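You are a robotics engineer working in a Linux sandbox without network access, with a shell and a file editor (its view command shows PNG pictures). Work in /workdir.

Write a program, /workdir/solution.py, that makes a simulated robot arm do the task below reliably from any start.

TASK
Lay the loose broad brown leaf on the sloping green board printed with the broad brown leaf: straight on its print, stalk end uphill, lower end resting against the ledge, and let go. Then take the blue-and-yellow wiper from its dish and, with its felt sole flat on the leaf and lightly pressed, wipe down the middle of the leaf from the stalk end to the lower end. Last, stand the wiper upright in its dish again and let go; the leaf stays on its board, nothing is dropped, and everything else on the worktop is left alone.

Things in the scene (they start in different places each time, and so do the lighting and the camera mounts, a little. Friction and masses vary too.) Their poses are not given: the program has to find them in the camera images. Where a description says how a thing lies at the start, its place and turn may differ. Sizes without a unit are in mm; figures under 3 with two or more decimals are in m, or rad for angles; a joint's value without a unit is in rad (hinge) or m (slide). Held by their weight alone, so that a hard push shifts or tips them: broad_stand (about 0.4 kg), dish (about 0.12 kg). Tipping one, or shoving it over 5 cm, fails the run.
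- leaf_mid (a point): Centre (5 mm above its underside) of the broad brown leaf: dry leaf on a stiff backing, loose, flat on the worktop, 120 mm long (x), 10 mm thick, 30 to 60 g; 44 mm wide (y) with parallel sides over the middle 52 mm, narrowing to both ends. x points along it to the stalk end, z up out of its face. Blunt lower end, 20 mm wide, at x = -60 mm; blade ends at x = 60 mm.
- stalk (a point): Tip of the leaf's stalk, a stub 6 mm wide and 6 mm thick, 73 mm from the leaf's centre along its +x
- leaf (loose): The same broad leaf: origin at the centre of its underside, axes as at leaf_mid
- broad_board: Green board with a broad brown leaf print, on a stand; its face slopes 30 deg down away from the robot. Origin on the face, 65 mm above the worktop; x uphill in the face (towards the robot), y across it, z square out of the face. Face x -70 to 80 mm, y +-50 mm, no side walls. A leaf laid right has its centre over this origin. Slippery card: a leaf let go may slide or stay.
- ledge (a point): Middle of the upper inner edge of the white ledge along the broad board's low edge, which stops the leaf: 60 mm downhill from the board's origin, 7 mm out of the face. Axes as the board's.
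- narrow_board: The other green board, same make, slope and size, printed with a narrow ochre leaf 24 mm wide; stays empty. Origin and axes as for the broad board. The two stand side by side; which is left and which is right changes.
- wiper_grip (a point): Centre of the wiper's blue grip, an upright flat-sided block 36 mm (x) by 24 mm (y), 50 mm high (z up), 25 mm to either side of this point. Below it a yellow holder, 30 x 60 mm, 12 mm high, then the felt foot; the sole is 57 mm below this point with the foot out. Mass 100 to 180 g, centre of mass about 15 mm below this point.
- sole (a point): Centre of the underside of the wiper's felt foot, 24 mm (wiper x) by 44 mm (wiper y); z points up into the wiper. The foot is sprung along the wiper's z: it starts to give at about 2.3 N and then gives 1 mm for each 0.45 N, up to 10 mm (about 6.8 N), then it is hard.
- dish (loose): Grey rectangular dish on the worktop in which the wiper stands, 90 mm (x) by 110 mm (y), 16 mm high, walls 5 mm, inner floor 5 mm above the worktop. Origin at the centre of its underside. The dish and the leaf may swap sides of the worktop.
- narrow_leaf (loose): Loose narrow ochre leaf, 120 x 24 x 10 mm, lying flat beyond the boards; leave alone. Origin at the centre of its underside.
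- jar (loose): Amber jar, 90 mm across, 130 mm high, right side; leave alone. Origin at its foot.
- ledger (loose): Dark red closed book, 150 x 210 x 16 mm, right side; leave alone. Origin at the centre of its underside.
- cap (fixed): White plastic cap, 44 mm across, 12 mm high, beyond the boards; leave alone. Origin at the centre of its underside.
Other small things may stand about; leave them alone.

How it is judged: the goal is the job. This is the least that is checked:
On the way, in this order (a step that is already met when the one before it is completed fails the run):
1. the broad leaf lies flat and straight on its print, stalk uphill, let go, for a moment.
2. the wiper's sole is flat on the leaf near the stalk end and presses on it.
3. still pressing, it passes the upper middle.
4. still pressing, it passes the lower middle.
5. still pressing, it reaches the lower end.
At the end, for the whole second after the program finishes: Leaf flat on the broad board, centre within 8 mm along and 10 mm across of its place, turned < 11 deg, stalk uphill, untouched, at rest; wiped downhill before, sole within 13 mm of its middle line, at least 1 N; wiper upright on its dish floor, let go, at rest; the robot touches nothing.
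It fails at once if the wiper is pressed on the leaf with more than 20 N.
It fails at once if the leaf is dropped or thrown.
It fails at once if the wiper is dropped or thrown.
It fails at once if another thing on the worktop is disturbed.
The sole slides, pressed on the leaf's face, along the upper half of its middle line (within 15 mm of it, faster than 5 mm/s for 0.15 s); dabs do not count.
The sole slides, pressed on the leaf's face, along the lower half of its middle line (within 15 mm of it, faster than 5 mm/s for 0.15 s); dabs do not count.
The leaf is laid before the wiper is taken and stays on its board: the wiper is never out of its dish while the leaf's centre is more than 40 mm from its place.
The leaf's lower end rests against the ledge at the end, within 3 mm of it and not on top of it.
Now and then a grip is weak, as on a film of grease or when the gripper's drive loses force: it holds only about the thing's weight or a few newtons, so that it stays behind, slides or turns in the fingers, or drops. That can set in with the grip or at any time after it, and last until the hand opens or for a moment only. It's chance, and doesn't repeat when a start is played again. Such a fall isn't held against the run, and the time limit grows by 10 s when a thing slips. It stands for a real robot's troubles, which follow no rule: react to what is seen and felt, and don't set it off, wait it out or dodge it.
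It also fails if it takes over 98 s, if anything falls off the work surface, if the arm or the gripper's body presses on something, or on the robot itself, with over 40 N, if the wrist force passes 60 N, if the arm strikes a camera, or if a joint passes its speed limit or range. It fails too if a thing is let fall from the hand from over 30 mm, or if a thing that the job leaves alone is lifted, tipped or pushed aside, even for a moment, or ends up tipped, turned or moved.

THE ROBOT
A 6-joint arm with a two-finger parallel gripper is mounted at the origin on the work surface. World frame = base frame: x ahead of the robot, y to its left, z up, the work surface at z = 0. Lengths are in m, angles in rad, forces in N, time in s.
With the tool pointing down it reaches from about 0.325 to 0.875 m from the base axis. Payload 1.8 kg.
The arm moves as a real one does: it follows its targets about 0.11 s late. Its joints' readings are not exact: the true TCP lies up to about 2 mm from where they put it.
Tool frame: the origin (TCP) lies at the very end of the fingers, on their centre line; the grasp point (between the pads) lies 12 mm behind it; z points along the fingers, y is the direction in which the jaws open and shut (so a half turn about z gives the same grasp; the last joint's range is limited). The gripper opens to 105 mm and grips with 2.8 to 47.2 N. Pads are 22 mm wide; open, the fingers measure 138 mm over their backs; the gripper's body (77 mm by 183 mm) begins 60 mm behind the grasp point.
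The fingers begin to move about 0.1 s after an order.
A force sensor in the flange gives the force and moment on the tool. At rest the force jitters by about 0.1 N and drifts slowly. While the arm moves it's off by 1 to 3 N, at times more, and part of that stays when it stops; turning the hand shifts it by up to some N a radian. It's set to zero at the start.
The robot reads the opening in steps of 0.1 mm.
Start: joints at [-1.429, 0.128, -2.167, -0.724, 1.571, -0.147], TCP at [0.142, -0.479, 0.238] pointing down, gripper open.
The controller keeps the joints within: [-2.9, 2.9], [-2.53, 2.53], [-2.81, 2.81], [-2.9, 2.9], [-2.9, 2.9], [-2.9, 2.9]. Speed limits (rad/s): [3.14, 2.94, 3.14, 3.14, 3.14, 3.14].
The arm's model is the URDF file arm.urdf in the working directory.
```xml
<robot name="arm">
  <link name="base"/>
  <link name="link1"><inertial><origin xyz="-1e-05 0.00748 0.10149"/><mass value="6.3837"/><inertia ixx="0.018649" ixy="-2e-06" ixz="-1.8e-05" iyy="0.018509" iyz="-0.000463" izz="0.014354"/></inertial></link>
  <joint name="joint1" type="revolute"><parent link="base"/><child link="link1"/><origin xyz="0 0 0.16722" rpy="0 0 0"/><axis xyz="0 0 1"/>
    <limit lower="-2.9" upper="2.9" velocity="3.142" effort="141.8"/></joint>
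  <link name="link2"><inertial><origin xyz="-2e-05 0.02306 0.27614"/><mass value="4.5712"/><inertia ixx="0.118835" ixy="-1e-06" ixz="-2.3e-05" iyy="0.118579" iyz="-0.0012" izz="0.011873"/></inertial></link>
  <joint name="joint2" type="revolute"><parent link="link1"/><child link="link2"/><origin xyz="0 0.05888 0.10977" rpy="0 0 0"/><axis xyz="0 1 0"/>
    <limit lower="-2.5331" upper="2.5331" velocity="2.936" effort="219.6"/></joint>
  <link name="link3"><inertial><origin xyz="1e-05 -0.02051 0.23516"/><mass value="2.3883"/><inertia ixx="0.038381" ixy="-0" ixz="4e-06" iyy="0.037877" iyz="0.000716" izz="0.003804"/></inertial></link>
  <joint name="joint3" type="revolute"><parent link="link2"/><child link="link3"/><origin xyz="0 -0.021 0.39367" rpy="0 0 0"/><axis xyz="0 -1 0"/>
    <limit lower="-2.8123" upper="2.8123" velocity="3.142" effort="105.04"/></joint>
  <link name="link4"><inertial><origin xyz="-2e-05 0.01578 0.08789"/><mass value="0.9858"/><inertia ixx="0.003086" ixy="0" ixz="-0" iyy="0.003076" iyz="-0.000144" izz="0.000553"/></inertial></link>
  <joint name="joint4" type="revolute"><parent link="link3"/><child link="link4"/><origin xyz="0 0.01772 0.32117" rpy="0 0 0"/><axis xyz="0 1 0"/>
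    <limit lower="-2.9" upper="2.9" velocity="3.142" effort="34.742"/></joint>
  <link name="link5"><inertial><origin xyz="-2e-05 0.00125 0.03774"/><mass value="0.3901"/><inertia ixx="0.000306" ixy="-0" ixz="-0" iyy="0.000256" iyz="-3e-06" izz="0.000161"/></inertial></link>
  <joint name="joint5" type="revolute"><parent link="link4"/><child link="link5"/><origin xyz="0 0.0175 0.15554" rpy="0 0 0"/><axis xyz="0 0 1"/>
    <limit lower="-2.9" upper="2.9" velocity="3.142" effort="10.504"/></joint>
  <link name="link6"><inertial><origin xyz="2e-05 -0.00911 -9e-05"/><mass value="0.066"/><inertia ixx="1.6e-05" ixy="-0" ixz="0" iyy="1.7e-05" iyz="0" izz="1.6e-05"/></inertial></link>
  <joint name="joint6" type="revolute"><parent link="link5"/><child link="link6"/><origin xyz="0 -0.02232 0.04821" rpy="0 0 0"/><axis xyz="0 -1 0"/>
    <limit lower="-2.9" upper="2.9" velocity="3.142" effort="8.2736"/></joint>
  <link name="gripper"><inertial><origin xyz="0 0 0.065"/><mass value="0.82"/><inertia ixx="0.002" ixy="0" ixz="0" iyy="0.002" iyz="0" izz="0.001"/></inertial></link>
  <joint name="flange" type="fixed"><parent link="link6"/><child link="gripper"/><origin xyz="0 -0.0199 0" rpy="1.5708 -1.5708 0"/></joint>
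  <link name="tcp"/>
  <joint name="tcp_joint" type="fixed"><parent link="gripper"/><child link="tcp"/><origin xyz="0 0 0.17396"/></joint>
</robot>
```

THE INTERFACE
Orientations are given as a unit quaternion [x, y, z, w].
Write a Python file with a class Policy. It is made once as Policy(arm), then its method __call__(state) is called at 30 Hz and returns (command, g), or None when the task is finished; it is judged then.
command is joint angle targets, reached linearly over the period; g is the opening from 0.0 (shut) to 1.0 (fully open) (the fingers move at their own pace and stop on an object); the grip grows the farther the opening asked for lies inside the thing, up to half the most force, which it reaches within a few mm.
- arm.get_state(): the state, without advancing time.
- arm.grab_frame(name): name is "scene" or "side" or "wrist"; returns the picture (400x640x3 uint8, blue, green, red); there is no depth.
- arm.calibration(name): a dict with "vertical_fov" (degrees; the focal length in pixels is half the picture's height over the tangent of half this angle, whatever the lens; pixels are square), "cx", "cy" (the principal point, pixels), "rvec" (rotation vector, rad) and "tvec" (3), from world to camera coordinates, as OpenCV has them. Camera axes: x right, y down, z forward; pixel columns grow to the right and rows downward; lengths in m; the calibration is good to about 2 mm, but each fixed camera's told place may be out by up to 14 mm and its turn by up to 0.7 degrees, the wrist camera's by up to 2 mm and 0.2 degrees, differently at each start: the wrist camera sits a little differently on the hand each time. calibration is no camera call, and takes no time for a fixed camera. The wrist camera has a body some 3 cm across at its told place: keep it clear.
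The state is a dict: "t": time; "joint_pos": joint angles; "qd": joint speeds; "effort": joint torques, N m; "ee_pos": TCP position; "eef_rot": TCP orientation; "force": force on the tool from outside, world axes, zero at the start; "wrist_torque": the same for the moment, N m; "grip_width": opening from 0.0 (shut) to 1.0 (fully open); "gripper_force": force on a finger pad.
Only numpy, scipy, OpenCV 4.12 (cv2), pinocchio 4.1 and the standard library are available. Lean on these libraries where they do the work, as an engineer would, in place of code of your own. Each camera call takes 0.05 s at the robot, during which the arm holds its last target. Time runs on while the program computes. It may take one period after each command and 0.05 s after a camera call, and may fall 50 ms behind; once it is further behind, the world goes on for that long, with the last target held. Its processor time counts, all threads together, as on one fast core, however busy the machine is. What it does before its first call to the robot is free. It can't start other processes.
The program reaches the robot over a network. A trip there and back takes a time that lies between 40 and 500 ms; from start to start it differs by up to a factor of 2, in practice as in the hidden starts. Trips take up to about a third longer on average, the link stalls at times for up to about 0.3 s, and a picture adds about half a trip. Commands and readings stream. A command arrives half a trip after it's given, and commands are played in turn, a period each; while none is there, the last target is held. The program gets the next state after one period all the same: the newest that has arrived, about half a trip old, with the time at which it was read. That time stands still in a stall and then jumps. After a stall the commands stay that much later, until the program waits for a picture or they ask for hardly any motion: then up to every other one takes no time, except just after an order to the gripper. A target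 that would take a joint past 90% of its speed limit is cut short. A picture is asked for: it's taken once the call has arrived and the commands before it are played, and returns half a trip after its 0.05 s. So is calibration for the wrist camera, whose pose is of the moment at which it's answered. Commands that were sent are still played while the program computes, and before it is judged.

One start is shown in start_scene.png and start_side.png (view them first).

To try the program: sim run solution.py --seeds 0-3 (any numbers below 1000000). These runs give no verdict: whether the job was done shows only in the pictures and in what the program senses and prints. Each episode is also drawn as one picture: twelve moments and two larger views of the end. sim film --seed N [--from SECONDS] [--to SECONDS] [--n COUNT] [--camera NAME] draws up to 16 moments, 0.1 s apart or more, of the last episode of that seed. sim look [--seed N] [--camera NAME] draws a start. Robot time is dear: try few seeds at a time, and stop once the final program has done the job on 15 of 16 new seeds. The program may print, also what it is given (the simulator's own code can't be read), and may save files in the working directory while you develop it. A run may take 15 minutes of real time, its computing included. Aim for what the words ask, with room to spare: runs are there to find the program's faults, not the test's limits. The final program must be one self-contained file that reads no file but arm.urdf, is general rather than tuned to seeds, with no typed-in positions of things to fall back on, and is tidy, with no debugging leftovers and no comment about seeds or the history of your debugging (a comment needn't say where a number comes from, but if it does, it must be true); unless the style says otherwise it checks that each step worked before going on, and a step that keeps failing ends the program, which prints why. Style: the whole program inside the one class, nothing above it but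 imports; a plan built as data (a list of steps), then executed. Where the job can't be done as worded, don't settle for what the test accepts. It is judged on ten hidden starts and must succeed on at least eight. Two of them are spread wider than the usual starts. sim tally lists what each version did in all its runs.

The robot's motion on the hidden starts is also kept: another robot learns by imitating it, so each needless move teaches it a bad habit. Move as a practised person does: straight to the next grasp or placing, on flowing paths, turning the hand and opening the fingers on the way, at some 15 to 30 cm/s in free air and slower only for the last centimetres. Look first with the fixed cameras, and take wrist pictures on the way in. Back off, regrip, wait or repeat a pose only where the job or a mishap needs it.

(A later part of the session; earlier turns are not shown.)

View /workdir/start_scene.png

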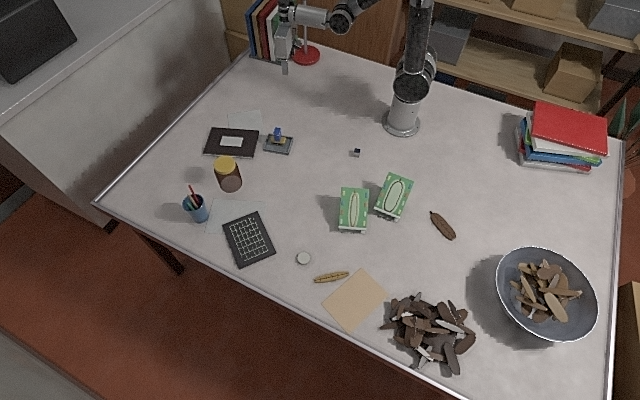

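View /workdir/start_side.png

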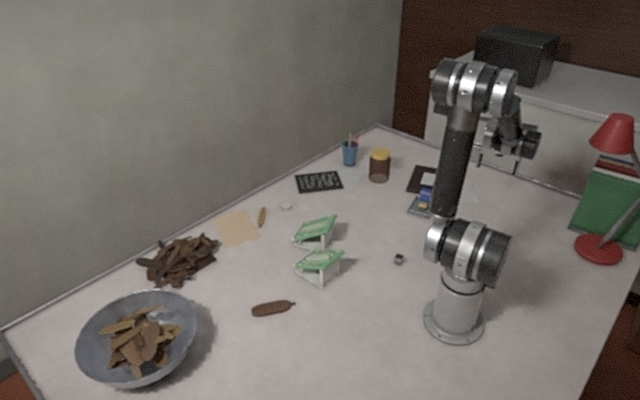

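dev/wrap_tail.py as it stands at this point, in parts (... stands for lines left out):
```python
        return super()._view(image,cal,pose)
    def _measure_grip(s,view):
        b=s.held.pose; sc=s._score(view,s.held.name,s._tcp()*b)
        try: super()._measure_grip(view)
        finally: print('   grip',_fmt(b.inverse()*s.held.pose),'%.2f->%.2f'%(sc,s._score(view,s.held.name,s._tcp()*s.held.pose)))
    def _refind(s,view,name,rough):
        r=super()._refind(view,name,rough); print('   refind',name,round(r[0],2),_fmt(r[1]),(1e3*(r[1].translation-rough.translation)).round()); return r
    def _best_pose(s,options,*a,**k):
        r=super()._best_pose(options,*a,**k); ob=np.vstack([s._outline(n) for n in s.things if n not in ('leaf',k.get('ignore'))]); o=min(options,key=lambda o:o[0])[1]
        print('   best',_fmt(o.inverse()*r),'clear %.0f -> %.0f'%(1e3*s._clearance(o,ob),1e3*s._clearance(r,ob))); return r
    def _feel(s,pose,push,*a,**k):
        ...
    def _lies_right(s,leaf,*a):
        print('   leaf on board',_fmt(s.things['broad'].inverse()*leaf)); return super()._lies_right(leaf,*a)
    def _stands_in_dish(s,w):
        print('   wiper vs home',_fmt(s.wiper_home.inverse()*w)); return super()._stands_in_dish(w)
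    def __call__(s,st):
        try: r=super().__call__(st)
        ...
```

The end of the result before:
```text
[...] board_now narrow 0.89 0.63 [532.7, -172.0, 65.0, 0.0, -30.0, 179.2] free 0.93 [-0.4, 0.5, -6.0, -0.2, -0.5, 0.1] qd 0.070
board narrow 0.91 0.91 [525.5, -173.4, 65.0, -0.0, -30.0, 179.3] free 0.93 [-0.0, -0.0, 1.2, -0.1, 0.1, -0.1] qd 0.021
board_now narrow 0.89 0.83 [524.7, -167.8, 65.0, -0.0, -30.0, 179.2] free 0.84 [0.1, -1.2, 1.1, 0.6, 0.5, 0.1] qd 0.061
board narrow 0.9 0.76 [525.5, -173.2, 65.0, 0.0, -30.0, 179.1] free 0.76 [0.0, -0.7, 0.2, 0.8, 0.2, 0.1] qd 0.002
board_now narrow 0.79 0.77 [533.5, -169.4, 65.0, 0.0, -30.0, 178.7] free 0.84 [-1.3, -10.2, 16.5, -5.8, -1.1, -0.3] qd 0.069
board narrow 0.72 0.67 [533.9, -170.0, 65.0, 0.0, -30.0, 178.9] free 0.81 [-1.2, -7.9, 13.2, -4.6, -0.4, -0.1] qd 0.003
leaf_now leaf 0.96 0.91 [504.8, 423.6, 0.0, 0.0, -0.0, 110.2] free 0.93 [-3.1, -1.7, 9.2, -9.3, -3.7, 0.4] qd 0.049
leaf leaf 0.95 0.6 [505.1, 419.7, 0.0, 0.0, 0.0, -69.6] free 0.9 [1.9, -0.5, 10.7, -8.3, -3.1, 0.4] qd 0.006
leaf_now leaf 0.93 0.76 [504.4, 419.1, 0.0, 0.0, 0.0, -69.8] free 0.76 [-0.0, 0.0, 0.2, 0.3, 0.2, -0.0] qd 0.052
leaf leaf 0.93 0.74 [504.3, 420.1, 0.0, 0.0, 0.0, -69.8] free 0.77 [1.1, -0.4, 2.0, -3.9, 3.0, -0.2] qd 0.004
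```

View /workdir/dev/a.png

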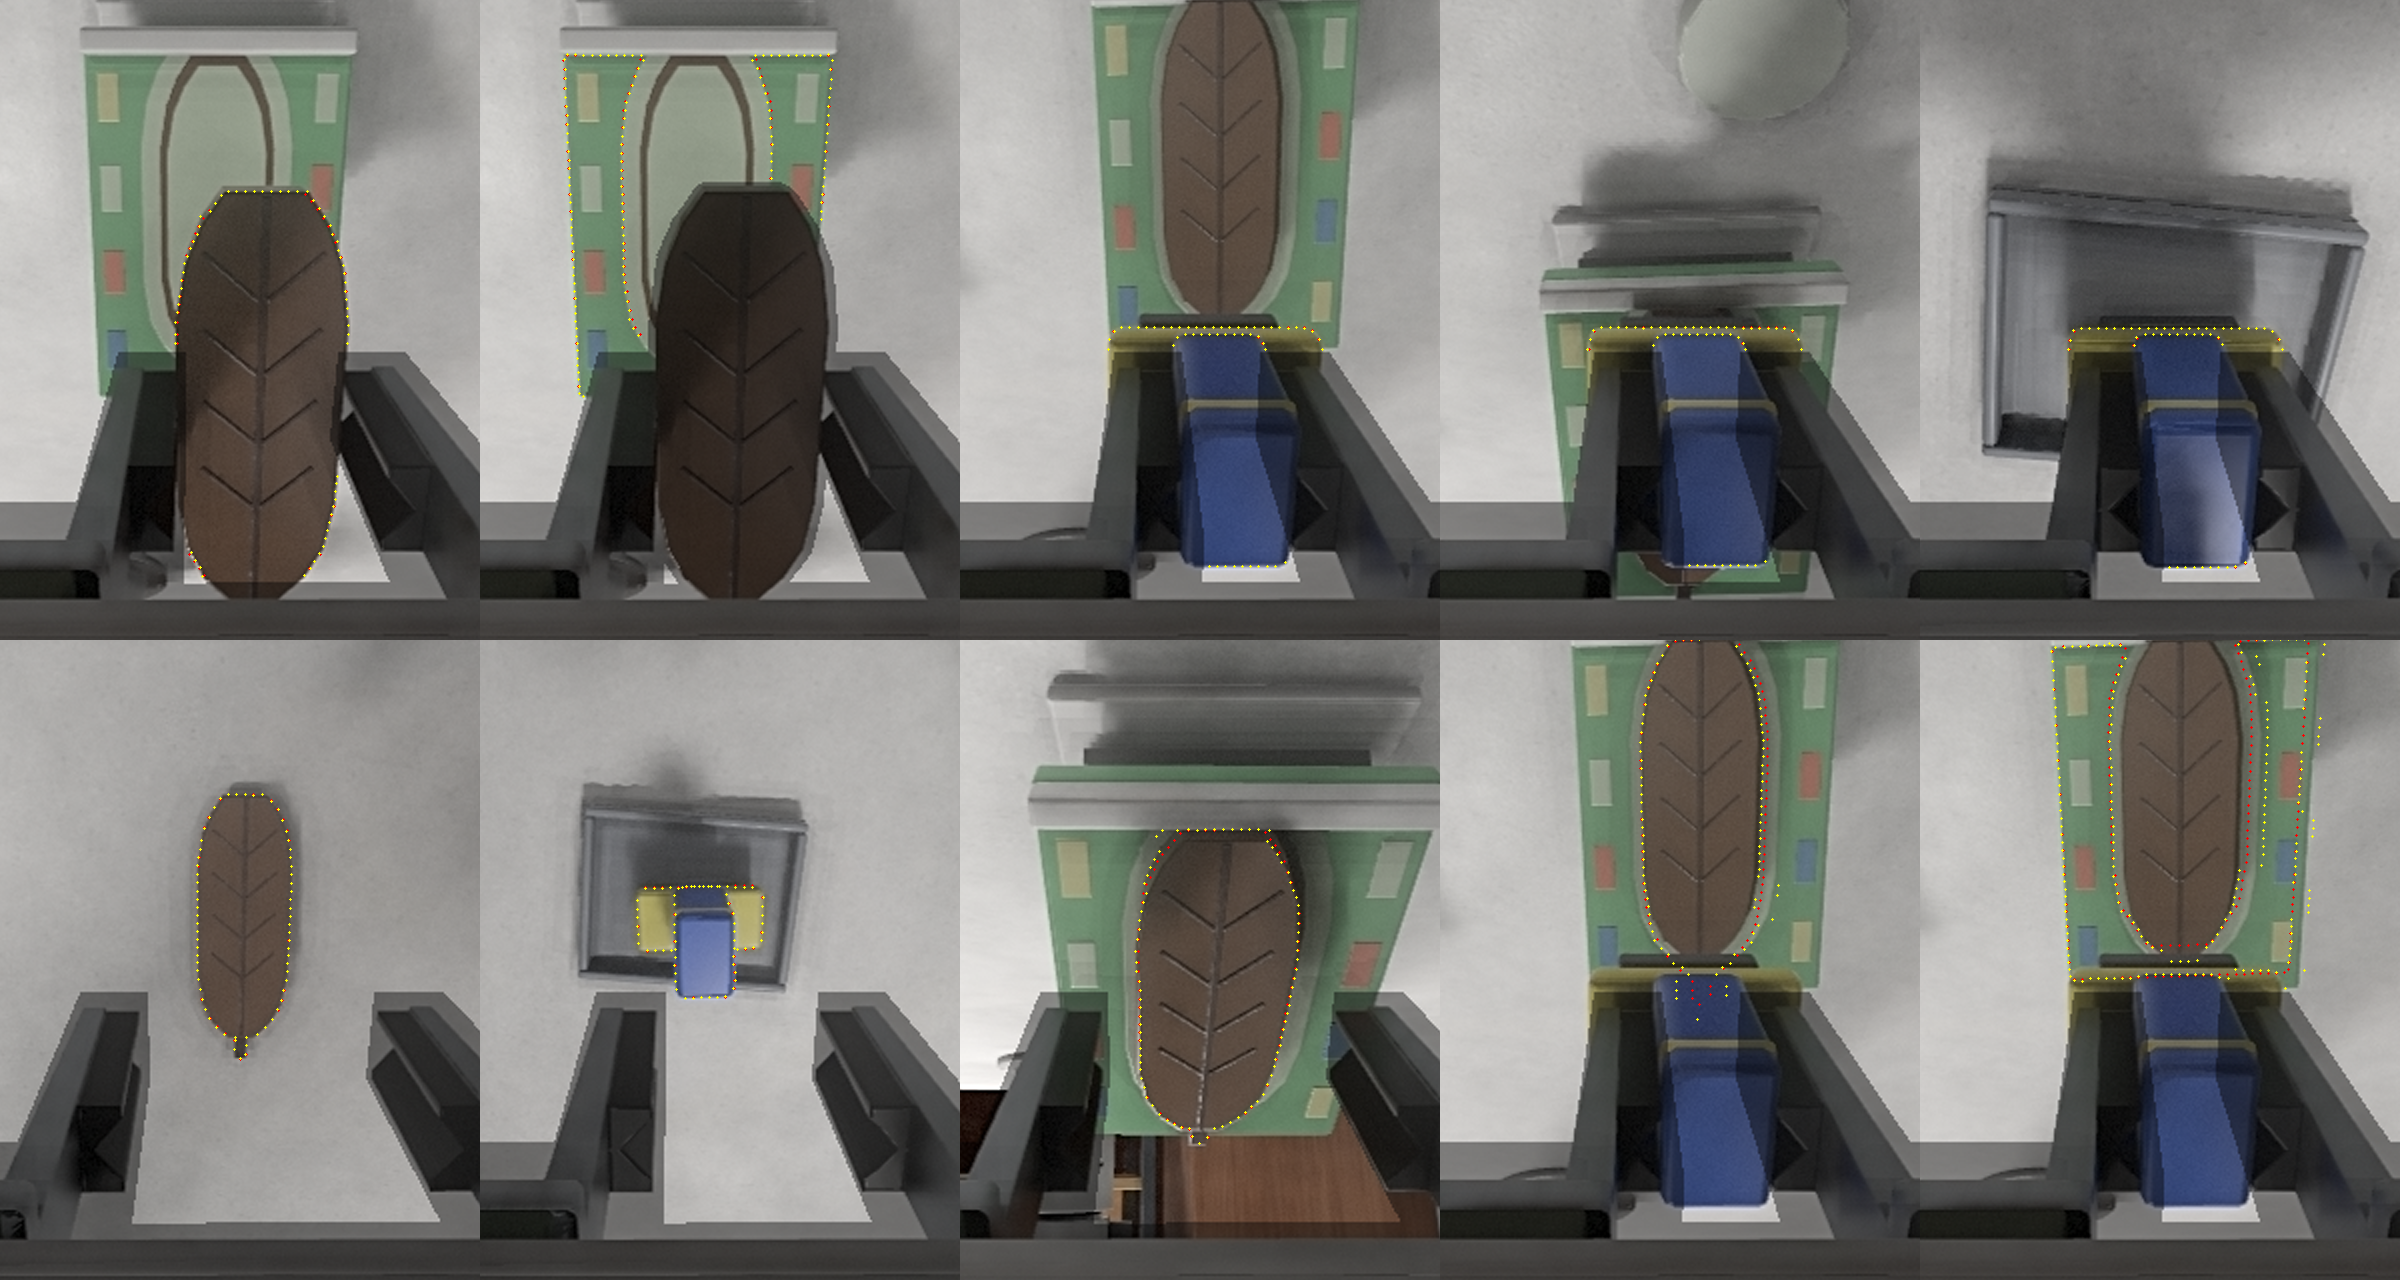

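```bash
cd /workdir; python3 - <<'E'
s=open('solution.py').read()
a=s.index('    # ---------------------------------------------------------------- steps'); b=s.index('    # ----------------------------------------------------------- kinematics')
new='''    # ---------------------------------------------------------------- steps

    def _survey(self):
        """Find everything with the fixed cameras."""
        yield from self._wait(1)
        views = self._fixed_views()
        self.scene = views[0]
        self._locate_boards(self.scene)
        for name in ("jar", "bowl"):
            found = self._search(self.scene, name, [self._pose()], blobs=4)
            if found and found[0][0] > 0.5:
                self.things[name] = found[0][1]
        self.things["leaf"] = self._stalk_forward(views, self._locate(views, "leaf", [self._pose()]))
        self.things["wiper"] = self._locate(views, "wiper", [self._pose(z=self.DISH_FLOOR)])

    def _take_leaf(self):
        """Look at the leaf from above and grip it across its middle."""
        if self.held:
            return
        rough = self.things["leaf"]
        yield from self._travel([(rough * self._pose(z=0.14) * self.flip, self.FAST)], self.LEAF_WIDTH + self.JAW_ROOM)
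        view = yield from self._wrist_view()
        leaf = self._stalk_forward([view], self._refind(view, "leaf", rough, rough.rotation))
        self.things["leaf"] = leaf = self._pinpoint(view, "leaf", leaf, leaf.rotation)
        self._correct_survey()
        # A grasp that is a little askew is squared by the closing fingers.
        options = [(abs(shift) / 0.01 + abs(pitch) / 0.07 + abs(roll) / 0.025 + abs(yaw) / 0.05,
                    leaf * self._pose(shift, 0, 0.003 + 0.01 * abs(pitch) + 0.025 * abs(roll), roll, pitch, yaw) * self.flip)
                   for shift, pitch, roll, yaw in itertools.product(
                       (0, -0.013, 0.013), (0, -0.14, 0.14), (0, -0.05, 0.05), np.linspace(-0.28, 0.28, 9))]
        yield from self._grasp("leaf", self._best_pose(options, "leaf", view), self.LEAF_WIDTH)

    def _lay_leaf(self):
        """Carry the leaf over its board, feel for the face and then the ledge, and let go."""
        yield from self._travel([(self.things["broad"] * self._pose(0.035, 0, 0.09) * self.flip, self.FAST)])
        view = yield from self._wrist_view()
        self._measure_grip(view)
        board = self._measure_board(view, self._tcp() * self.held.pose)

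        def leaf_at(along, above):
            return board * self._pose(along, 0, above) * self.held.pose.inverse()

        uphill, normal = board.rotation[:, 0], board.rotation[:, 2]
        yield from self._glide([(leaf_at(0.008, 0.02), self.BRISK), (leaf_at(0.004, 0.004), self.SLOW)])
        touch = yield from self._feel(leaf_at(0.004, -0.006), normal, self.CREEP)
        self._check(touch, "the leaf did not touch the board")
        above = (board.inverse() * touch.pose * self.held.pose).translation[2] + 0.001
        yield from self._ease_to(leaf_at(0.004, above))
        yield from self._wait(7)
        touch = yield from self._feel(leaf_at(-0.003, above), uphill, self.CREEP)
        if touch:
            yield from self._ease_to(touch.pose)
        yield from self._release()

        view = yield from self._wrist_view()
        _, leaf = self._fit([view], "leaf", board, axes=board.rotation)
        self._fill(view.hidden, view, self._apply(board, self.models["broad"].parts[-1][0]), 0.001)
        share, leaf = self._snap([view], "leaf", leaf, axes=board.rotation)
        self._check(share > 0.5 and self._lies_right(leaf), "the leaf does not lie on its print")
        self.things["leaf"] = leaf

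    def _take_wiper(self):
        """Look at the standing wiper from above and grip it deep, across its narrow width."""
        rough = self._facing_base(self.things["wiper"])
        above = rough * self._pose(z=self.TRAVEL_HEIGHT) * self.flip
        yield from self._travel([(above, self.FAST)], self.GRIP_SIZE[1] + self.JAW_ROOM)
        view = yield from self._wrist_view()
        wiper = self._facing_base(self._refind(view, "wiper", rough))
        self.things["wiper"] = wiper = self._pinpoint(view, "wiper", wiper)
        self.things.setdefault("dish", wiper)
        self._check(self._stands_in_dish(wiper), "the wiper does not stand in its dish")
        options = [(lift / 0.008 + abs(pitch) / 0.15,
                    wiper * self._pose(z=self.GRIP_HEIGHT + lift, pitch=pitch) * self._pose(z=-0.02) * self.flip)
                   for lift, pitch in itertools.product((0, 0.006, 0.012, 0.024), (0, -0.25, 0.25))]
        yield from self._grasp("wiper", self._best_pose(options, "wiper", view), self.GRIP_SIZE[1])

    def _wipe(self):
        """Press the sole on the stalk end and draw it down the leaf's middle line."""
        leaf = self.things["leaf"]
        normal = leaf.rotation[:, 2]

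        def sole_at(along, above):
            return leaf * self._pose(along, 0, self.LEAF_THICKNESS + above) * self.held.pose.inverse()

        yield from self._travel([(sole_at(self.WIPE_FROM, 0.05), self.FAST)])
        shift, turn = self._measure_grip((yield from self._wrist_view()))
        self._check(shift < 0.025 and turn < 0.3, "the wiper has slid in the fingers")
        yield from self._glide([(sole_at(self.WIPE_FROM, 0.015), self.BRISK), (sole_at(self.WIPE_FROM, 0.004), self.SLOW)])
        touch = yield from self._feel(sole_at(self.WIPE_FROM, -0.01), normal, 2 * self.CREEP)
        self._check(touch, "the sole did not touch the leaf")
        level = (leaf.inverse() * touch.pose * self.held.pose).translation[2] - self.LEAF_THICKNESS
        level -= (self.WIPE_FORCE - self.FOOT_PRELOAD) / self.FOOT_STIFFNESS
        self.goal = self._waypoint(sole_at(self.WIPE_FROM, level))
        yield from self._wait(6)

        stroke = np.arange(self.WIPE_FROM, self.WIPE_TO, -self.WIPE_SPEED * self.PERIOD)
        trim = 0.0
        for tick, along in enumerate(np.r_[stroke, np.full(self.BLEND_TICKS, self.WIPE_TO)]):
            self.goal = self._waypoint(sole_at(along, level + trim))
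            yield from self._wait(1)
            if tick > 6:
                pressure = (np.mean(list(self.forces)[-4:], axis=0) - touch.idle) @ normal
                self._check(1.5 < pressure < 12, f"the sole presses with {pressure:.1f} N")
                trim += (pressure - self.WIPE_FORCE) / self.FOOT_STIFFNESS * self.PERIOD
                trim = np.clip(trim, -0.003, 0.003)
        shift, turn = self._measure_grip((yield from self._wrist_view(settle=False)))
        self._check(turn < 0.12, "the wiper turned in the fingers during the stroke")

    def _stand_wiper(self):
        """Set the wiper down where it stood in its dish and let go."""
        if not self.held:
            return
        options = [(abs(turn) / 0.3, self.things["dish"] * self._pose(yaw=turn) * self.held.pose.inverse())
                   for turn in np.linspace(-np.pi, np.pi, 25)]
        stand = self._best_pose(options, "wiper") * self.held.pose

        def sole_at(above):
            return self._pose(z=above) * stand * self.held.pose.inverse()

        yield from self._travel([(sole_at(0.115), self.FAST), (sole_at(0.025), self.BRISK), (sole_at(0.004), self.SLOW)])
        for _ in range(2):
            touch = yield from self._feel(sole_at(-0.012), np.array([0, 0, 1.0]), 2 * self.CREEP)
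            self._check(touch, "the wiper did not touch the dish")
            yield from self._ease_to(touch.pose)
            self._measure_grip((yield from self._wrist_view(settle=False)))
            if self._tilt(self._tcp() * self.held.pose) < 0.08:
                break
            yield from self._glide([(sole_at(0.008), self.SLOW)])
            yield from self._wait(self.BLEND_TICKS)
        yield from self._release()
        view = yield from self._wrist_view()
        score, wiper = self._fit([view], "wiper", stand)
        self._check(score > 0.7 and self._stands_in_dish(wiper), "the wiper does not stand in its dish")
        self.things["wiper"] = wiper

    def _withdraw(self):
        """Lift the hand clear, and see that the leaf is still on its board."""
        yield from self._glide([(self._goal() * self._pose(z=-0.08), self.BRISK)])
        yield from self._wait(self.BLEND_TICKS)
        leaf = self.things["leaf"]
        score = max(self._fit([view], "leaf", leaf, axes=leaf.rotation)[0] for view in self._fixed_views())
        self._check(score > 0.5, "the leaf is not to be seen on its board")

    # ------------------------------------------------- steps after a mishap

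    def _find_leaf(self):
        """Look for a leaf that got away, on the worktop and on both boards."""
        if not self.held:
            slopes = [self.things[name] for name in ("broad", "narrow")]
            views, leaf = yield from self._look_for("leaf", [self._pose()], slopes)
            self.things["leaf"] = self._stalk_forward(views, leaf)

    def _find_wiper(self):
        """Look for a wiper that got away: standing, or lying on its front or its side."""
        if not self.held:
            rests = [self._pose(z=self.DISH_FLOOR)]
            rests += [self._pose(z=self.GRIP_SIZE[0] / 2, pitch=side * np.pi / 2) for side in (-1, 1)]
            rests += [self._pose(z=0.039, roll=side * np.radians(110)) for side in (-1, 1)]
            _, self.things["wiper"] = yield from self._look_for("wiper", rests)

    def _pick_up_wiper(self):
        """Grip a fallen wiper slantwise, so that the hand can stand it up."""
        rough = self.things["wiper"]
        if self.held or self._stands_in_dish(rough):
            return

        def grasps(wiper):
            return [(abs(slant) + 2 * self._tilt(pose * self.flip) + 0.5 * abs(np.sin(turn)) + abs(reach - 0.01) / 0.01, pose)
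                    for turn in np.arange(4) * np.pi / 2 for slant in np.radians([0, -25, 25, -45, 45, -58, 58])
                    for reach in (0.01, 0.003)
                    for pose in [wiper * self._pose(z=self.GRIP_HEIGHT, pitch=slant, yaw=turn) * self._pose(z=-reach) * self.flip]]

        self.opening = self.GRIP_SIZE[0] + self.JAW_ROOM
        back = self._best_pose(grasps(rough), "wiper") * self._pose(z=-0.13)
        yield from self._travel([(self._pose(z=max(0, self.TRAVEL_HEIGHT - back.translation[2])) * back, self.FAST)])
        view = yield from self._wrist_view()
        self.things["wiper"] = wiper = self._pinpoint(view, "wiper", self._refind(view, "wiper", rough))
        grasp = self._best_pose(grasps(wiper), "wiper", view)
        across_x = abs(grasp.rotation[:, 1] @ wiper.rotation[:, 0]) > 0.7
        yield from self._grasp("wiper", grasp, self.GRIP_SIZE[0 if across_x else 1])

    def _step_aside(self):
        """Clear the fixed cameras' view."""
        home = self._forward(self.home_joints)
        yield from self._travel([(home, self.FAST)])
        self.mishap_at = home.translation

    def _look_for(self, name, rests, slopes=()):
        """Rise over the place of the mishap and search the wrist view, else the fixed ones: (views, pose)."""
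        self.opening = max(self.opening, self._width() + self.JAW_ROOM, self.LEAF_WIDTH + self.JAW_ROOM)
        yield from self._wait(3)
        x_axis = self._goal().rotation[:, 0]
        above = self._pose(*self.mishap_at[:2], 0.2, roll=np.pi, yaw=np.arctan2(x_axis[1], x_axis[0]))
        yield from self._travel([(above, self.FAST)])
        views = [(yield from self._wrist_view())]
        self.earlier_views = []
        try:
            pose = self._locate(views, name, rests, slopes)
            self.earlier_views = views
        except self.Failure:
            views = self._fixed_views()
            pose = self._locate(views, name, rests, slopes)
        return views, pose

    # ------------------------------------------------------ parts of steps

    def _grasp(self, name, pose, width):
        """Come in along the fingers, close them, and check the width of what they hold."""
        def back(distance):
            return pose * self._pose(z=-distance)

        self.earlier_views = None
        yield from self._glide([(back(0.075), self.BRISK), (back(0.02), self.BRISK), (pose, self.SLOW)])
        yield from self._wait(self.BLEND_TICKS - 2)
        self.opening = width - self.SQUEEZE
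        widths = []
        while len(widths) < 45:
            yield from self._wait(1)
            widths.append(self._width())
            if len(widths) > 3 and widths[-1] < width + 0.002 and np.ptp(widths[-3:]) < 0.0003:
                break
        self._check(abs(widths[-1] - width) < 0.003, f"the fingers closed to {1000 * widths[-1]:.0f} mm on the {name}")
        seat = self._tcp().inverse() * self.things[name]
        square = pin.Quaternion.FromTwoVectors(seat.rotation @ np.round(seat.rotation[1]), np.array([0, 1.0, 0]))
        self.held = SimpleNamespace(name=name, width=width, pose=pin.SE3(square.matrix() @ seat.rotation, seat.translation))

    def _release(self):
        width, self.held = self.held.width, None
        self.opening = width + self.JAW_ROOM
        for _ in range(45):
            yield from self._wait(1)
            if self._width() > width + self.JAW_ROOM / 2:
                return
        raise self.Failure("the fingers did not open")

    def _measure_grip(self, view):
        """Update the held thing's pose in the hand from a wrist view: how far it (slid, turned)."""
        tcp, name = self._tcp(), self.held.name
        expected = tcp * self.held.pose
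        share, pose = self._snap([view], name, expected, (0, 1), tcp.rotation)
        starts = [expected]
        if share < 0.8:
            slips = [tcp * self._pose(z=drop, pitch=pitch) * self.held.pose
                     for drop in (0, 0.01, 0.02, 0.03) for pitch in np.linspace(-0.9, 0.9, 9)]
            slips.sort(key=lambda slip: -self._score(view, name, slip))
            starts += [self._fit([view], name, slip, self.IN_JAWS, tcp.rotation)[1] for slip in slips[:2]]
        best, slipped = max((self._snap([view], name, start, self.IN_JAWS, tcp.rotation) for start in starts),
                            key=lambda match: match[0])
        if best > max(share + 0.1, 0.6):
            pose = slipped
        elif share < 0.5:
            pose = expected
        self.held.pose = tcp.inverse() * pose
        change = expected.inverse() * pose
        return np.linalg.norm(change.translation), self._tilt(change)

    def _measure_board(self, view, leaf):
        """Update the broad board's pose from a wrist view in which the leaf covers part of it."""
        self._hide(view, "leaf", leaf)
        score, board = self._fit([view], "broad", self.things["broad"])
        self._check(score > 0.7, "the broad board is not where it was seen")
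        self.things["broad"] = self._snap([view], "broad", board)[1]
        return self.things["broad"]

    def _lies_right(self, leaf):
        offset = self.things["broad"].inverse() * leaf
        along, across, _ = abs(offset.translation)
        return along < 0.004 and across < 0.007 and np.linalg.norm(pin.log3(offset.rotation)) < 0.13

    def _stands_in_dish(self, wiper):
        place = self.things.get("dish", wiper)
        return self._tilt(wiper) < 0.15 and np.linalg.norm(wiper.translation - place.translation) < 0.02

    def _facing_base(self, wiper):
        """Of the wiper's two equivalent poses, the one with x towards the robot."""
        return wiper if wiper.rotation[:2, 0] @ wiper.translation[:2] < 0 else wiper * self._pose(yaw=np.pi)

    def _best_pose(self, options, target, view=None):
        """Of (cost, tool pose) options, the cheapest reachable one that leaves the hand room."""
        options = sorted(options, key=lambda option: option[0])
        for name in {"broad", "narrow", "jar", "bowl"} & self.things.keys() if view else ():
            if self._clearance(options[0][1], self._surface(name)) < 2 * self.CLEARANCE:
                score, pose = self._fit([view], name, self.things[name])
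                if score > 0.75 and np.linalg.norm(pose.translation - self.things[name].translation) < 0.03:
                    self.things[name] = pose
        obstacles = np.vstack([self._surface(name) for name in self.things if name not in (target, "leaf")])
        best, lowest = None, np.inf
        for cost, pose in options:
            if cost >= lowest:
                break
            cost += max(0, self.CLEARANCE - self._clearance(pose, obstacles)) / 0.001
            if cost < lowest and self._reachable(pose):
                best, lowest = pose, cost
        self._check(best is not None, f"the {target} is out of the hand's reach")
        return best

    def _surface(self, name):
        return self._apply(self.things[name], self.models[name].surface)

    def _clearance(self, pose, points):
        """Distance from the points to the hand at a pose; negative inside it."""
        points = self._apply(pose.inverse(), points)
        boxes = [self.BODY_BOX, (self.camera_mount.translation, (0.02, 0.02, 0.02)),
                 ((0, 0, -0.036), (0.012, self.opening / 2 + self.FINGER_THICKNESS, 0.036))]
        gaps = np.array([abs(points - centre) - half for centre, half in boxes])
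        return (np.linalg.norm(np.maximum(gaps, 0), axis=2) + np.minimum(gaps.max(axis=2), 0)).min()

    # --------------------------------------------------------------- motion

    def _wait(self, ticks):
        """Send commands: the recent goals, averaged, which rounds off every start, corner and stop."""
        for _ in range(ticks):
            self.recent_goals.append(self.goal)
            self.joints = self._solve(self.blend @ np.array(self.recent_goals), self.joints)
            yield self.joints, float(np.clip(self.opening / self.MAX_OPENING, 0, 1))
            if self.held and self._width() < self.held.width - 0.005:
                name, self.held = self.held.name, None
                raise self.Failure(f"the {name} slipped from the fingers")

    def _hold(self, waypoint):
        self.goal = waypoint
        self.recent_goals = deque([waypoint] * self.BLEND_TICKS, maxlen=self.BLEND_TICKS)

    def _ease_to(self, pose):
        """Drop what is left of the path and move a millimetre or two to a pose at once."""
        for waypoint in np.linspace(self.blend @ np.array(self.recent_goals), self._waypoint(pose), 4)[1:]:
            self._hold(waypoint)
            yield from self._wait(1)

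    def _path(self, legs):
        """Goals, one per period, along straight legs given as (pose, speed); bowed out near the base."""
        start = self.goal
        share = np.linspace(0, 1, 21)
        bow = np.sin(np.pi * share)
        for pose, speed in legs:
            end = self._waypoint(pose)
            change = end - start
            line = start + np.outer(share, change)
            radius = np.hypot(*line[:, :2].T)
            lack = min(self.MIN_RADIUS, radius[0], radius[-1]) - radius
            line[:, :2] *= (1 + bow * max(0, (lack[1:-1] / bow[1:-1]).max()) / radius)[:, None]
            length = np.linalg.norm(np.diff(line[:, :3], axis=0), axis=1).sum()
            duration = max(length / speed, np.linalg.norm(change[3:5]) / self.TILT_RATE, abs(change[5]) / self.SPIN_RATE)
            ticks = max(1, round(duration / self.PERIOD))
            yield from np.transpose([np.interp(np.arange(1, ticks + 1) / ticks, share, column) for column in line.T])
            start = end

    def _glide(self, legs):
        """Feed in a path; the arm flows on into whatever is fed in next."""
        for self.goal in self._path(legs):
            yield from self._wait(1)

    def _travel(self, legs, opening=None):
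        """Back out along the fingers and rise above the things on the worktop, then follow the legs."""
        here = self._goal()
        rise = min(self.TRAVEL_HEIGHT, legs[0][0].translation[2]) - 0.01 - here.translation[2]
        if rise > 0.01:
            out = here * self._pose(z=-min(rise, 0.04))
            top = self._pose(z=here.translation[2] + rise - out.translation[2]) * out
            yield from self._glide([(out, self.BRISK), (top, self.FAST)])
        self.opening = opening or self.opening
        yield from self._glide(legs)

    def _feel(self, pose, push, speed):
        """Creep towards a pose until something pushes back along `push`.

        Returns the tool pose at the touch and the force reading just before it, or None.
        """
        def gap(position):
            return (position - pose.translation) @ push

        goals = list(self._path([(pose, speed)]))
        near = gap(self.goal[:3]) + 0.002
        gaps = deque(maxlen=2)
        for self.goal in goals + goals[-1:] * (self.BLEND_TICKS + 6):
            yield from self._wait(1)
            gaps.append(gap(self._tcp().translation))
            forces = np.array(self.forces)
            idle = np.median(forces[:-4], axis=0)
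            if ((forces[-2:] - idle) @ push).min() > (1.2 if gaps[-1] < near else 4.0):
                return SimpleNamespace(pose=self._pose(*(push * gaps[0])) * pose, idle=idle)
        return None

'''
s=s[:a]+new+s[b:]
a=s.index('    def _search(')
s=s[:a]+'''    def _search(self, view, name, attitudes, centre=(0.4, 0), radius=0.75, blobs=10, keep=2, axes=None):
        """Try attitudes of one height at every blob and fit the best: [(score, pose)], best first."""
        middle = self.models[name].centre
        found = []
        for blob in self._blobs(view, name, attitudes[0].act(middle)[2], centre, radius)[:blobs]:
            poses = [pin.SE3(attitude.rotation, blob - attitude.rotation @ middle) for attitude in attitudes]
            found.append(max(((self._score(view, name, pose), pose) for pose in poses), key=lambda match: match[0]))
        found.sort(key=lambda match: -match[0])
        return sorted((self._fit([view], name, pose, axes=axes) for _, pose in found[:keep]), key=lambda match: -match[0])

    def _locate(self, views, name, rests, slopes=()):
        """Find a thing in one of its resting attitudes, or on a slope; the first view to see it well counts."""
        turns = [self._pose(yaw=yaw) for yaw in np.arange(8) * np.pi / 8]
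        found = []
        for view in views:
            for rest in rests:
                found += self._search(view, name, [turn * rest for turn in turns], blobs=8)
            for slope in slopes:
                poses = [slope * self._pose(x, y) * turn for x in (-0.025, 0.01) for y in (-0.025, 0, 0.025) for turn in turns]
                found.append(self._fit([view], name, max(poses, key=lambda pose: self._score(view, name, pose)), axes=slope.rotation))
        score, best = max(found, key=lambda match: match[0], default=(0, None))
        self._check(score > 0.78, f"the {name} is not to be seen")
        if len(rests) + len(slopes) > 1:
            return best
        return next(pose for other, pose in found
                    if other > score - 0.1 and np.linalg.norm(pose.translation - best.translation) < 0.06)

    def _locate_boards(self, view):
        """Find the two boards, and tell them apart by the width of their prints."""
        attitudes = [self._pose(z=self.BOARD_HEIGHT, pitch=-self.SLOPE, yaw=np.pi + turn) for turn in np.linspace(-0.6, 0.6, 5)]
        view = SimpleNamespace(**{**vars(view), "hidden": view.hidden.copy()})
        boards = []
        for _ in range(2):
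            found = self._search(view, "narrow", attitudes, blobs=4)
            self._check(found and found[0][0] > 0.6, "the two boards are not to be seen")
            boards.append({name: self._fit([view], name, found[0][1]) for name in ("broad", "narrow")})
            self._hide(view, "narrow", found[0][1])
        boards.sort(key=lambda fits: fits["narrow"][0] - fits["broad"][0])
        self.things.update(broad=boards[0]["broad"][1], narrow=boards[1]["narrow"][1])

    def _refind(self, view, name, rough, axes=None):
        """Find a thing near a rough pose, shifted in and turned about the z of the axes."""
        up = np.array([0, 0, 1.0]) if axes is None else axes[:, 2]
        attitudes = [pin.SE3(pin.exp3(up * turn) @ rough.rotation, rough.translation) for turn in np.arange(-4, 4) * np.pi / 8]
        found = self._search(view, name, attitudes, rough.translation, 0.12, blobs=2, keep=1, axes=axes)
        score, pose = max(found + [self._fit([view], name, rough, axes=axes)], key=lambda match: match[0])
        self._check(score > 0.7, f"the {name} is not where it was seen")
        return pose

    def _pinpoint(self, view, name, pose, axes=None):
        """Exact pose from the edges in a wrist view; a thing that has fallen may lie at any height and slant."""
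        if self.earlier_views is None:
            return self._snap([view], name, pose, axes=axes)[1]
        views = [view] + self.earlier_views
        share, level = self._snap(views, name, pose, axes=axes)
        better, askew = self._snap(views, name, self._fit(views, name, pose, self.FREE)[1], self.FREE)
        return askew if better > share + 0.1 else level

    def _stalk_forward(self, views, leaf):
        """The leaf's pose or its half turn, whichever puts the stalk where the views show it."""
        options = [leaf, leaf * self._pose(yaw=np.pi)]
        fits = [[self._fit([view], "leaf", pose, axes=pose.rotation) for pose in options] for view in views]
        quality = [max(score for score, _ in pair) for pair in fits]
        trusted = [k for k in range(len(views)) if quality[k] >= min(0.85, max(quality))]
        votes = np.sum([[score + self._score(views[k], "leaf", pose, 2500, "dark") for score, pose in fits[k]]
                        for k in trusted], axis=0)
        return fits[trusted[0]][votes.argmax()][1]

    def _correct_survey(self):
        """Once, shift what the scene camera found by that camera's error, as measured on the leaf."""
        scene, self.scene = self.scene, None
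        leaf = self.things["leaf"]
        found = self._search(scene, "leaf", [leaf], leaf.translation, 0.12, blobs=2, keep=1) if scene else []
        if found and found[0][0] > 0.8:
            error = self._pose(*(leaf.translation - found[0][1].translation))
            self.things.update({name: error * pose for name, pose in self.things.items() if name != "leaf"})
'''
s=s.replace('''    def _turns(self, pose, count, span):
        return [self._pose(yaw=yaw) * pose for yaw in np.arange(count) * span / count]

''','')
s=s.replace('''    def _fixed_view(self, name):
        calibration = self.arm.calibration(name)
        return self._view(self.arm.grab_frame(name), calibration, self._camera_pose(calibration))
''','''    def _fixed_views(self):
        calibrations = {name: self.arm.calibration(name) for name in ("scene", "side")}
        return [self._view(self.arm.grab_frame(name), lens, self._camera_pose(lens)) for name, lens in calibrations.items()]
''')
s=s.replace('''    def _wrist_view(self):
        """Let the arm come to rest and take a picture, with the hand masked out."""
        while np.ptp(self.recent_goals, axis=0).max() > 1e-9 or np.any(self.recent_goals[-1] != self.goal):
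            yield from self._wait(1)
''','''    def _wrist_view(self, settle=True):
        """Take a picture at the end of the path, with the hand masked out.

        Pictures lag the joint readings, so to place things in the world the arm must settle first.
        """
        while np.any(np.array(self.recent_goals) != self.goal):
            yield from self._wait(1)
        for _ in range(20 if settle else 0):
            if abs(self.state["qd"]).max() < 0.06 and abs(self.state["joint_pos"] - self.joints).max() < 0.01:
                break
            yield from self._wait(1)
''')
s=s.replace('''        self.wiper_home = None    # where the wiper stood in its dish
        self.last_seen = None     # wrist view of a thing that has fallen
''','''        self.scene = None         # the survey's scene view, until its error is known
        self.mishap_at = None     # where the hand was when a step failed
        self.earlier_views = None  # wrist views of a thing that got away, until it is gripped again
''')
s=s.replace("                failures[name] += 1\n","                failures[name] += 1\n                self.mishap_at = self._tcp().translation\n")
s=s.replace('''        return (pose.rotation[2, 2] < -0.45 and self._forward(joints).isApprox(pose, 1e-3)
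''','''        lowest = pose.translation[2] - abs(pose.rotation[2, :2]) @ (0.011, self.opening / 2 + 0.01)
        return (lowest > 0.001 and pose.rotation[2, 2] < -0.45 and self._forward(joints).isApprox(pose, 1e-3)
''')
s=s.replace('''            "bowl": model(''','''            "dish": model("dark", 0, 0.03, 0.02, [(solid([(x, 55) for x in range(-45, 46, 10)], 0, 11), 1.0)]),
            "bowl": model(''')
s=s.replace("    SPIN_LIMIT = 2.87\n","    SPIN_LIMIT = 2.87\n")
open('solution.py','w').write(s)
t=open('dev/wrap_tail.py').read()
t=t.replace("try: super()._measure_grip(view)","try: return super()._measure_grip(view)")
t=t.replace('''    def _refind(s,view,name,rough):
        r=super()._refind(view,name,rough); print('   refind',name,round(r[0],2),_fmt(r[1]),(1e3*(r[1].translation-rough.translation)).round()); return r
''','''    def _snap(s,views,name,pose,*a,**k):
        r=super()._snap(views,name,pose,*a,**k); print('     snap',name,a[:1],round(r[0],2),_fmt(pose.inverse()*r[1]),_fmt(r[1])); return r
    def _locate(s,views,name,*a):
        r=super()._locate(views,name,*a); print('   locate',name,len(views),_fmt(r),[round(float(s._score(v,name,r)),2) for v in views]); return r
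''').replace("def _best_pose(s,options,*a,**k):","def _best_pose(s,options,target,*a,**k):").replace("r=super()._best_pose(options,*a,**k)","r=super()._best_pose(options,target,*a,**k)").replace("s._outline","s._surface").replace("k.get('ignore')","target").replace("s.wiper_home.inverse()*w","s.things.get('dish',w).inverse()*w")
open('dev/wrap_tail.py','w').write(t)
E
cat > dev/t7.py <<'E'
from off import *
A=Fake();P=Policy(A)
for s in range(0,60,3):
    A.seed=s;o=[]
    for v in P._fixed_views():
        o.append([(round(float(a),2),f(p)) for a,p in P._search(v,'bowl',[P._pose()],blobs=4)])
        o.append(round(P._fit([v],'bowl',P._pose(.56,.655))[0],2))
    print(s,*o)
E
OMP_NUM_THREADS=1 python3 dev/t7.py; dev/go.sh 1
```

```text
0 [(0.6, '( 563, 655,   9)'), (0.24, '( 911, 359,  -0)')] 0.56 [(0.4, '( 324,-492,   8)'), (0.2, '( 794, 405, -14)')] 0.74
3 [(0.48, '( 514,-482,  -5)'), (0.41, '( 770,-172,   2)')] 0.7 [(0.35, '( 331,-482,   6)'), (0.29, '( 674, 466,  -1)')] 0.44
6 [(0.37, '( 533,-508,   2)'), (0.34, '( 483, 202,  -7)')] 0.77 [(0.66, '( 553, 681,   1)'), (0.39, '( 347,-491,  -6)')] 0.71
9 [(0.59, '( 567, 652,   8)'), (0.44, '( 581,-518, -19)')] 0.58 [(0.43, '( 348,-514,  -5)'), (0.21, '( 813, 404,  21)')] 0.66
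12 [(0.38, '( 895, 375,  -8)'), (0.36, '( 512,-489,   5)')] 0.8 [(0.48, '( 532, 671,  -1)'), (0.33, '( 315,-471,  12)')] 0.56
15 [(0.34, '( 897, 375,  22)'), (0.32, '( 791,-308, -11)')] 0.9 [(0.53, '( 525, 671,  27)'), (0.3, '( 311,-470, -10)')] 0.6
18 [(0.57, '( 551,-471,   7)'), (0.22, '( 510,  10,  -5)')] 0.79 [(0.7, '( 554, 673,   1)'), (0.42, '( 352,-469, -14)')] 0.73
21 [(0.4, '( 449,-550,   2)'), (0.21, '( 897, 369,   0)')] 0.95 [(0.6, '( 531, 651, -26)'), (0.32, '( 334,-526,  15)')] 0.65
24 [(0.56, '( 565, 652,   9)'), (0.28, '( 908, 359,   5)')] 0.55 [(0.41, '( 330,-491, -19)'), (0.37, '( 776, 409, -10)')] 0.36
27 [(0.83, '( 557, 658,  -3)'), (0.44, '( 544,-570,   5)')] 0.82 [(0.33, '( 503, 675, -27)'), (0.29, '( 350,-550,  -6)')] 0.49
30 [(0.39, '( 894, 369,   1)'), (0.21, '( 514,-492, -25)')] 0.88 [(0.68, '( 546, 657,  12)'), (0.26, '( 330,-550,  -2)')] 0.69
33 [(0.61, '( 570, 654, -16)'), (0.2, '( 473,-482,   7)')] 0.64 [(0.83, '( 542, 660,  20)'), (0.4, '( 309,-488,  16)')] 0.79
36 [(0.31, '( 810,-230,  -4)'), (0.23, '( 479,-508,   5)')] 0.97 [(0.43, '( 513, 669,  24)'), (0.26, '( 336,-565,  -8)')] 0.56
39 [(0.41, '( 449,-570,   3)'), (0.35, '( 808,-237,  -5)')] 0.88 [(0.5, '( 523, 675, -30)'), (0.26, '( 332,-549,  -5)')] 0.58
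42 [(0.39, '( 506,-491,  12)'), (0.34, '( 893, 375,  -6)')] 0.9 [(0.4, '( 482, 698,  30)'), (0.35, '( 330,-490,   2)')] 0.55
45 [(0.56, '( 574, 652, -24)'), (0.38, '( 531,-588,  -6)')] 0.59 [(0.8, '( 556, 657,  10)'), (0.37, '( 358,-559,   3)')] 0.82
48 [(0.6, '( 562, 657,  -6)'), (0.3, '( 909, 359,  14)')] 0.62 [(0.46, '( 769, 411,   4)'), (0.36, '( 329,-509,  -2)')] 0.37
51 [(0.57, '( 571, 650,  -9)'), (0.36, '( 489,-550, -13)')] 0.64 [(0.38, '( 316,-504,  19)'), (0.38, '( 785, 408,  16)')] 0.83
54 [(0.71, '( 565, 655,   4)'), (0.37, '( 536,-526,  13)')] 0.72 [(0.63, '( 548, 682,  27)'), (0.37, '( 350,-521,  -6)')] 0.7
57 [(0.61, '( 569, 654,  17)'), (0.39, '( 485,-588,  -6)')] 0.65 [(0.42, '( 778, 418, -10)'), (0.35, '( 342,-551, -16)')] 0.9
seed 1: ran (29.08 s, 0.53 s of it while the program computed)
  peaks (forces smoothed over 0.04 s; joint_speed as a share of its limit): {'wrist_N': 17.47, 'joint_speed': 0.43}
  printed:
    0.0 -- survey
    id 67126
       locate leaf 2 [477.8, -237.5, 0.0, 0.0, 0.0, -1.9] [0.95, 0.68]
       locate wiper 2 [471.5, 385.1, 5.0, 0.0, -0.0, 152.8] [0.89, 0.18]
    0.1 -- take leaf
         snap leaf () 1.0 [-0.5, -0.1, 0.0, 0.0, -0.0, 0.2] [465.2, -242.9, 0.0, 0.0, -0.0, 177.5]
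       best [0.0, 0.0, 0.0, 0.0, 0.0, 0.0] clear 61 -> 61
    4.9 -- lay leaf
         snap leaf ((0, 1),) 0.85 [1.6, -1.0, -0.0, -0.0, 0.0, 0.0] [616.5, -44.2, 159.4, -0.1, -29.8, -172.4]
         snap leaf ((0, 1, 2, 4),) 0.97 [1.8, -0.6, -1.4, -0.0, -0.4, 0.0] [615.6, -44.6, 158.4, -0.1, -30.2, -172.4]
       grip [1.8, -0.6, -1.4, -0.0, -0.4, 0.0] 0.83->0.85
         snap broad () 0.98 [0.1, 0.1, -0.1, 0.0, -0.0, 0.0] [604.7, -40.9, 65.0, 0.0, -30.0, -172.5]
       9.06 feel: short of the end by 5.1
       9.99 feel: short of the end by 5.8
         snap leaf () 0.95 [0.9, -0.5, 0.0, -0.0, 0.0, 0.5] [602.1, -40.0, 66.4, -0.0, -30.0, -172.5]
       leaf on board [2.9, -1.2, 0.0, -0.0, 0.0, 0.0]
    10.6 -- take wiper
         snap wiper () 1.0 [0.1, 0.2, 0.0, 0.0, -0.0, 0.2] [459.6, 387.8, 5.0, 0.0, -0.0, 153.1]
       wiper vs home [0.0, 0.0, 0.0, 0.0, -0.0, 0.0]
       best [0.0, 0.0, 0.0, 0.0, -0.0, 0.0] clear 31 -> 31
    15.0 -- wipe
         snap wiper ((0, 1),) 0.98 [-0.6, -0.4, -0.0, 0.0, 0.0, 0.0] [592.1, -38.6, 143.2, 0.1, -29.8, -172.3]
         snap wiper ((0, 1, 2, 4),) 0.98 [-0.5, -0.2, -1.5, 0.0, 1.1, 0.0] [591.4, -38.9, 142.0, 0.1, -28.7, -172.3]
       grip [-0.6, -0.4, -0.0, 0.0, 0.0, 0.0] 0.92->0.94
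       18.88 feel: short of the end by 10.3
         snap wiper ((0, 1),) 1.0 [0.2, 0.0, 0.0, 0.0, 0.0, 0.0] [648.9, -33.8, 46.3, -0.0, -30.0, -172.5]
         snap wiper ((0, 1, 2, 4),) 0.96 [-0.1, 0.1, -0.3, 0.0, 0.7, 0.0] [649.1, -33.9, 45.9, -0.0, -29.3, -172.5]
       grip [0.2, 0.0, 0.0, 0.0, 0.0, 0.0] 0.95->0.95
    22.1 -- stand wiper
       best [0.0, 0.0, 0.0, 0.0, 0.0, 0.0] clear 41 -> 41
       25.77 feel: short of the end by 11.5
         snap wiper ((0, 1),) 1.0 [0.0, 0.1, 0.0, 0.0, 0.0, 0.0] [459.2, 388.5, 1.6, -0.1, 0.0, 153.1]
         snap wiper ((0, 1, 2, 4),) 1.0 [-0.3, 0.2, -0.5, 0.0, 0.9, 0.0] [459.5, 388.3, 1.0, -0.1, 0.9, 153.1]
       grip [0.0, 0.1, 0.0, 0.0, -0.0, 0.0] 0.92->0.91
       wiper vs home [0.7, -0.3, 0.0, 0.0, -0.0, 1.2]
    26.5 -- withdraw
    27.4 s: done.
seed 1 drawn, picture: /workdir/pics/film_6_1.png
1 run
```

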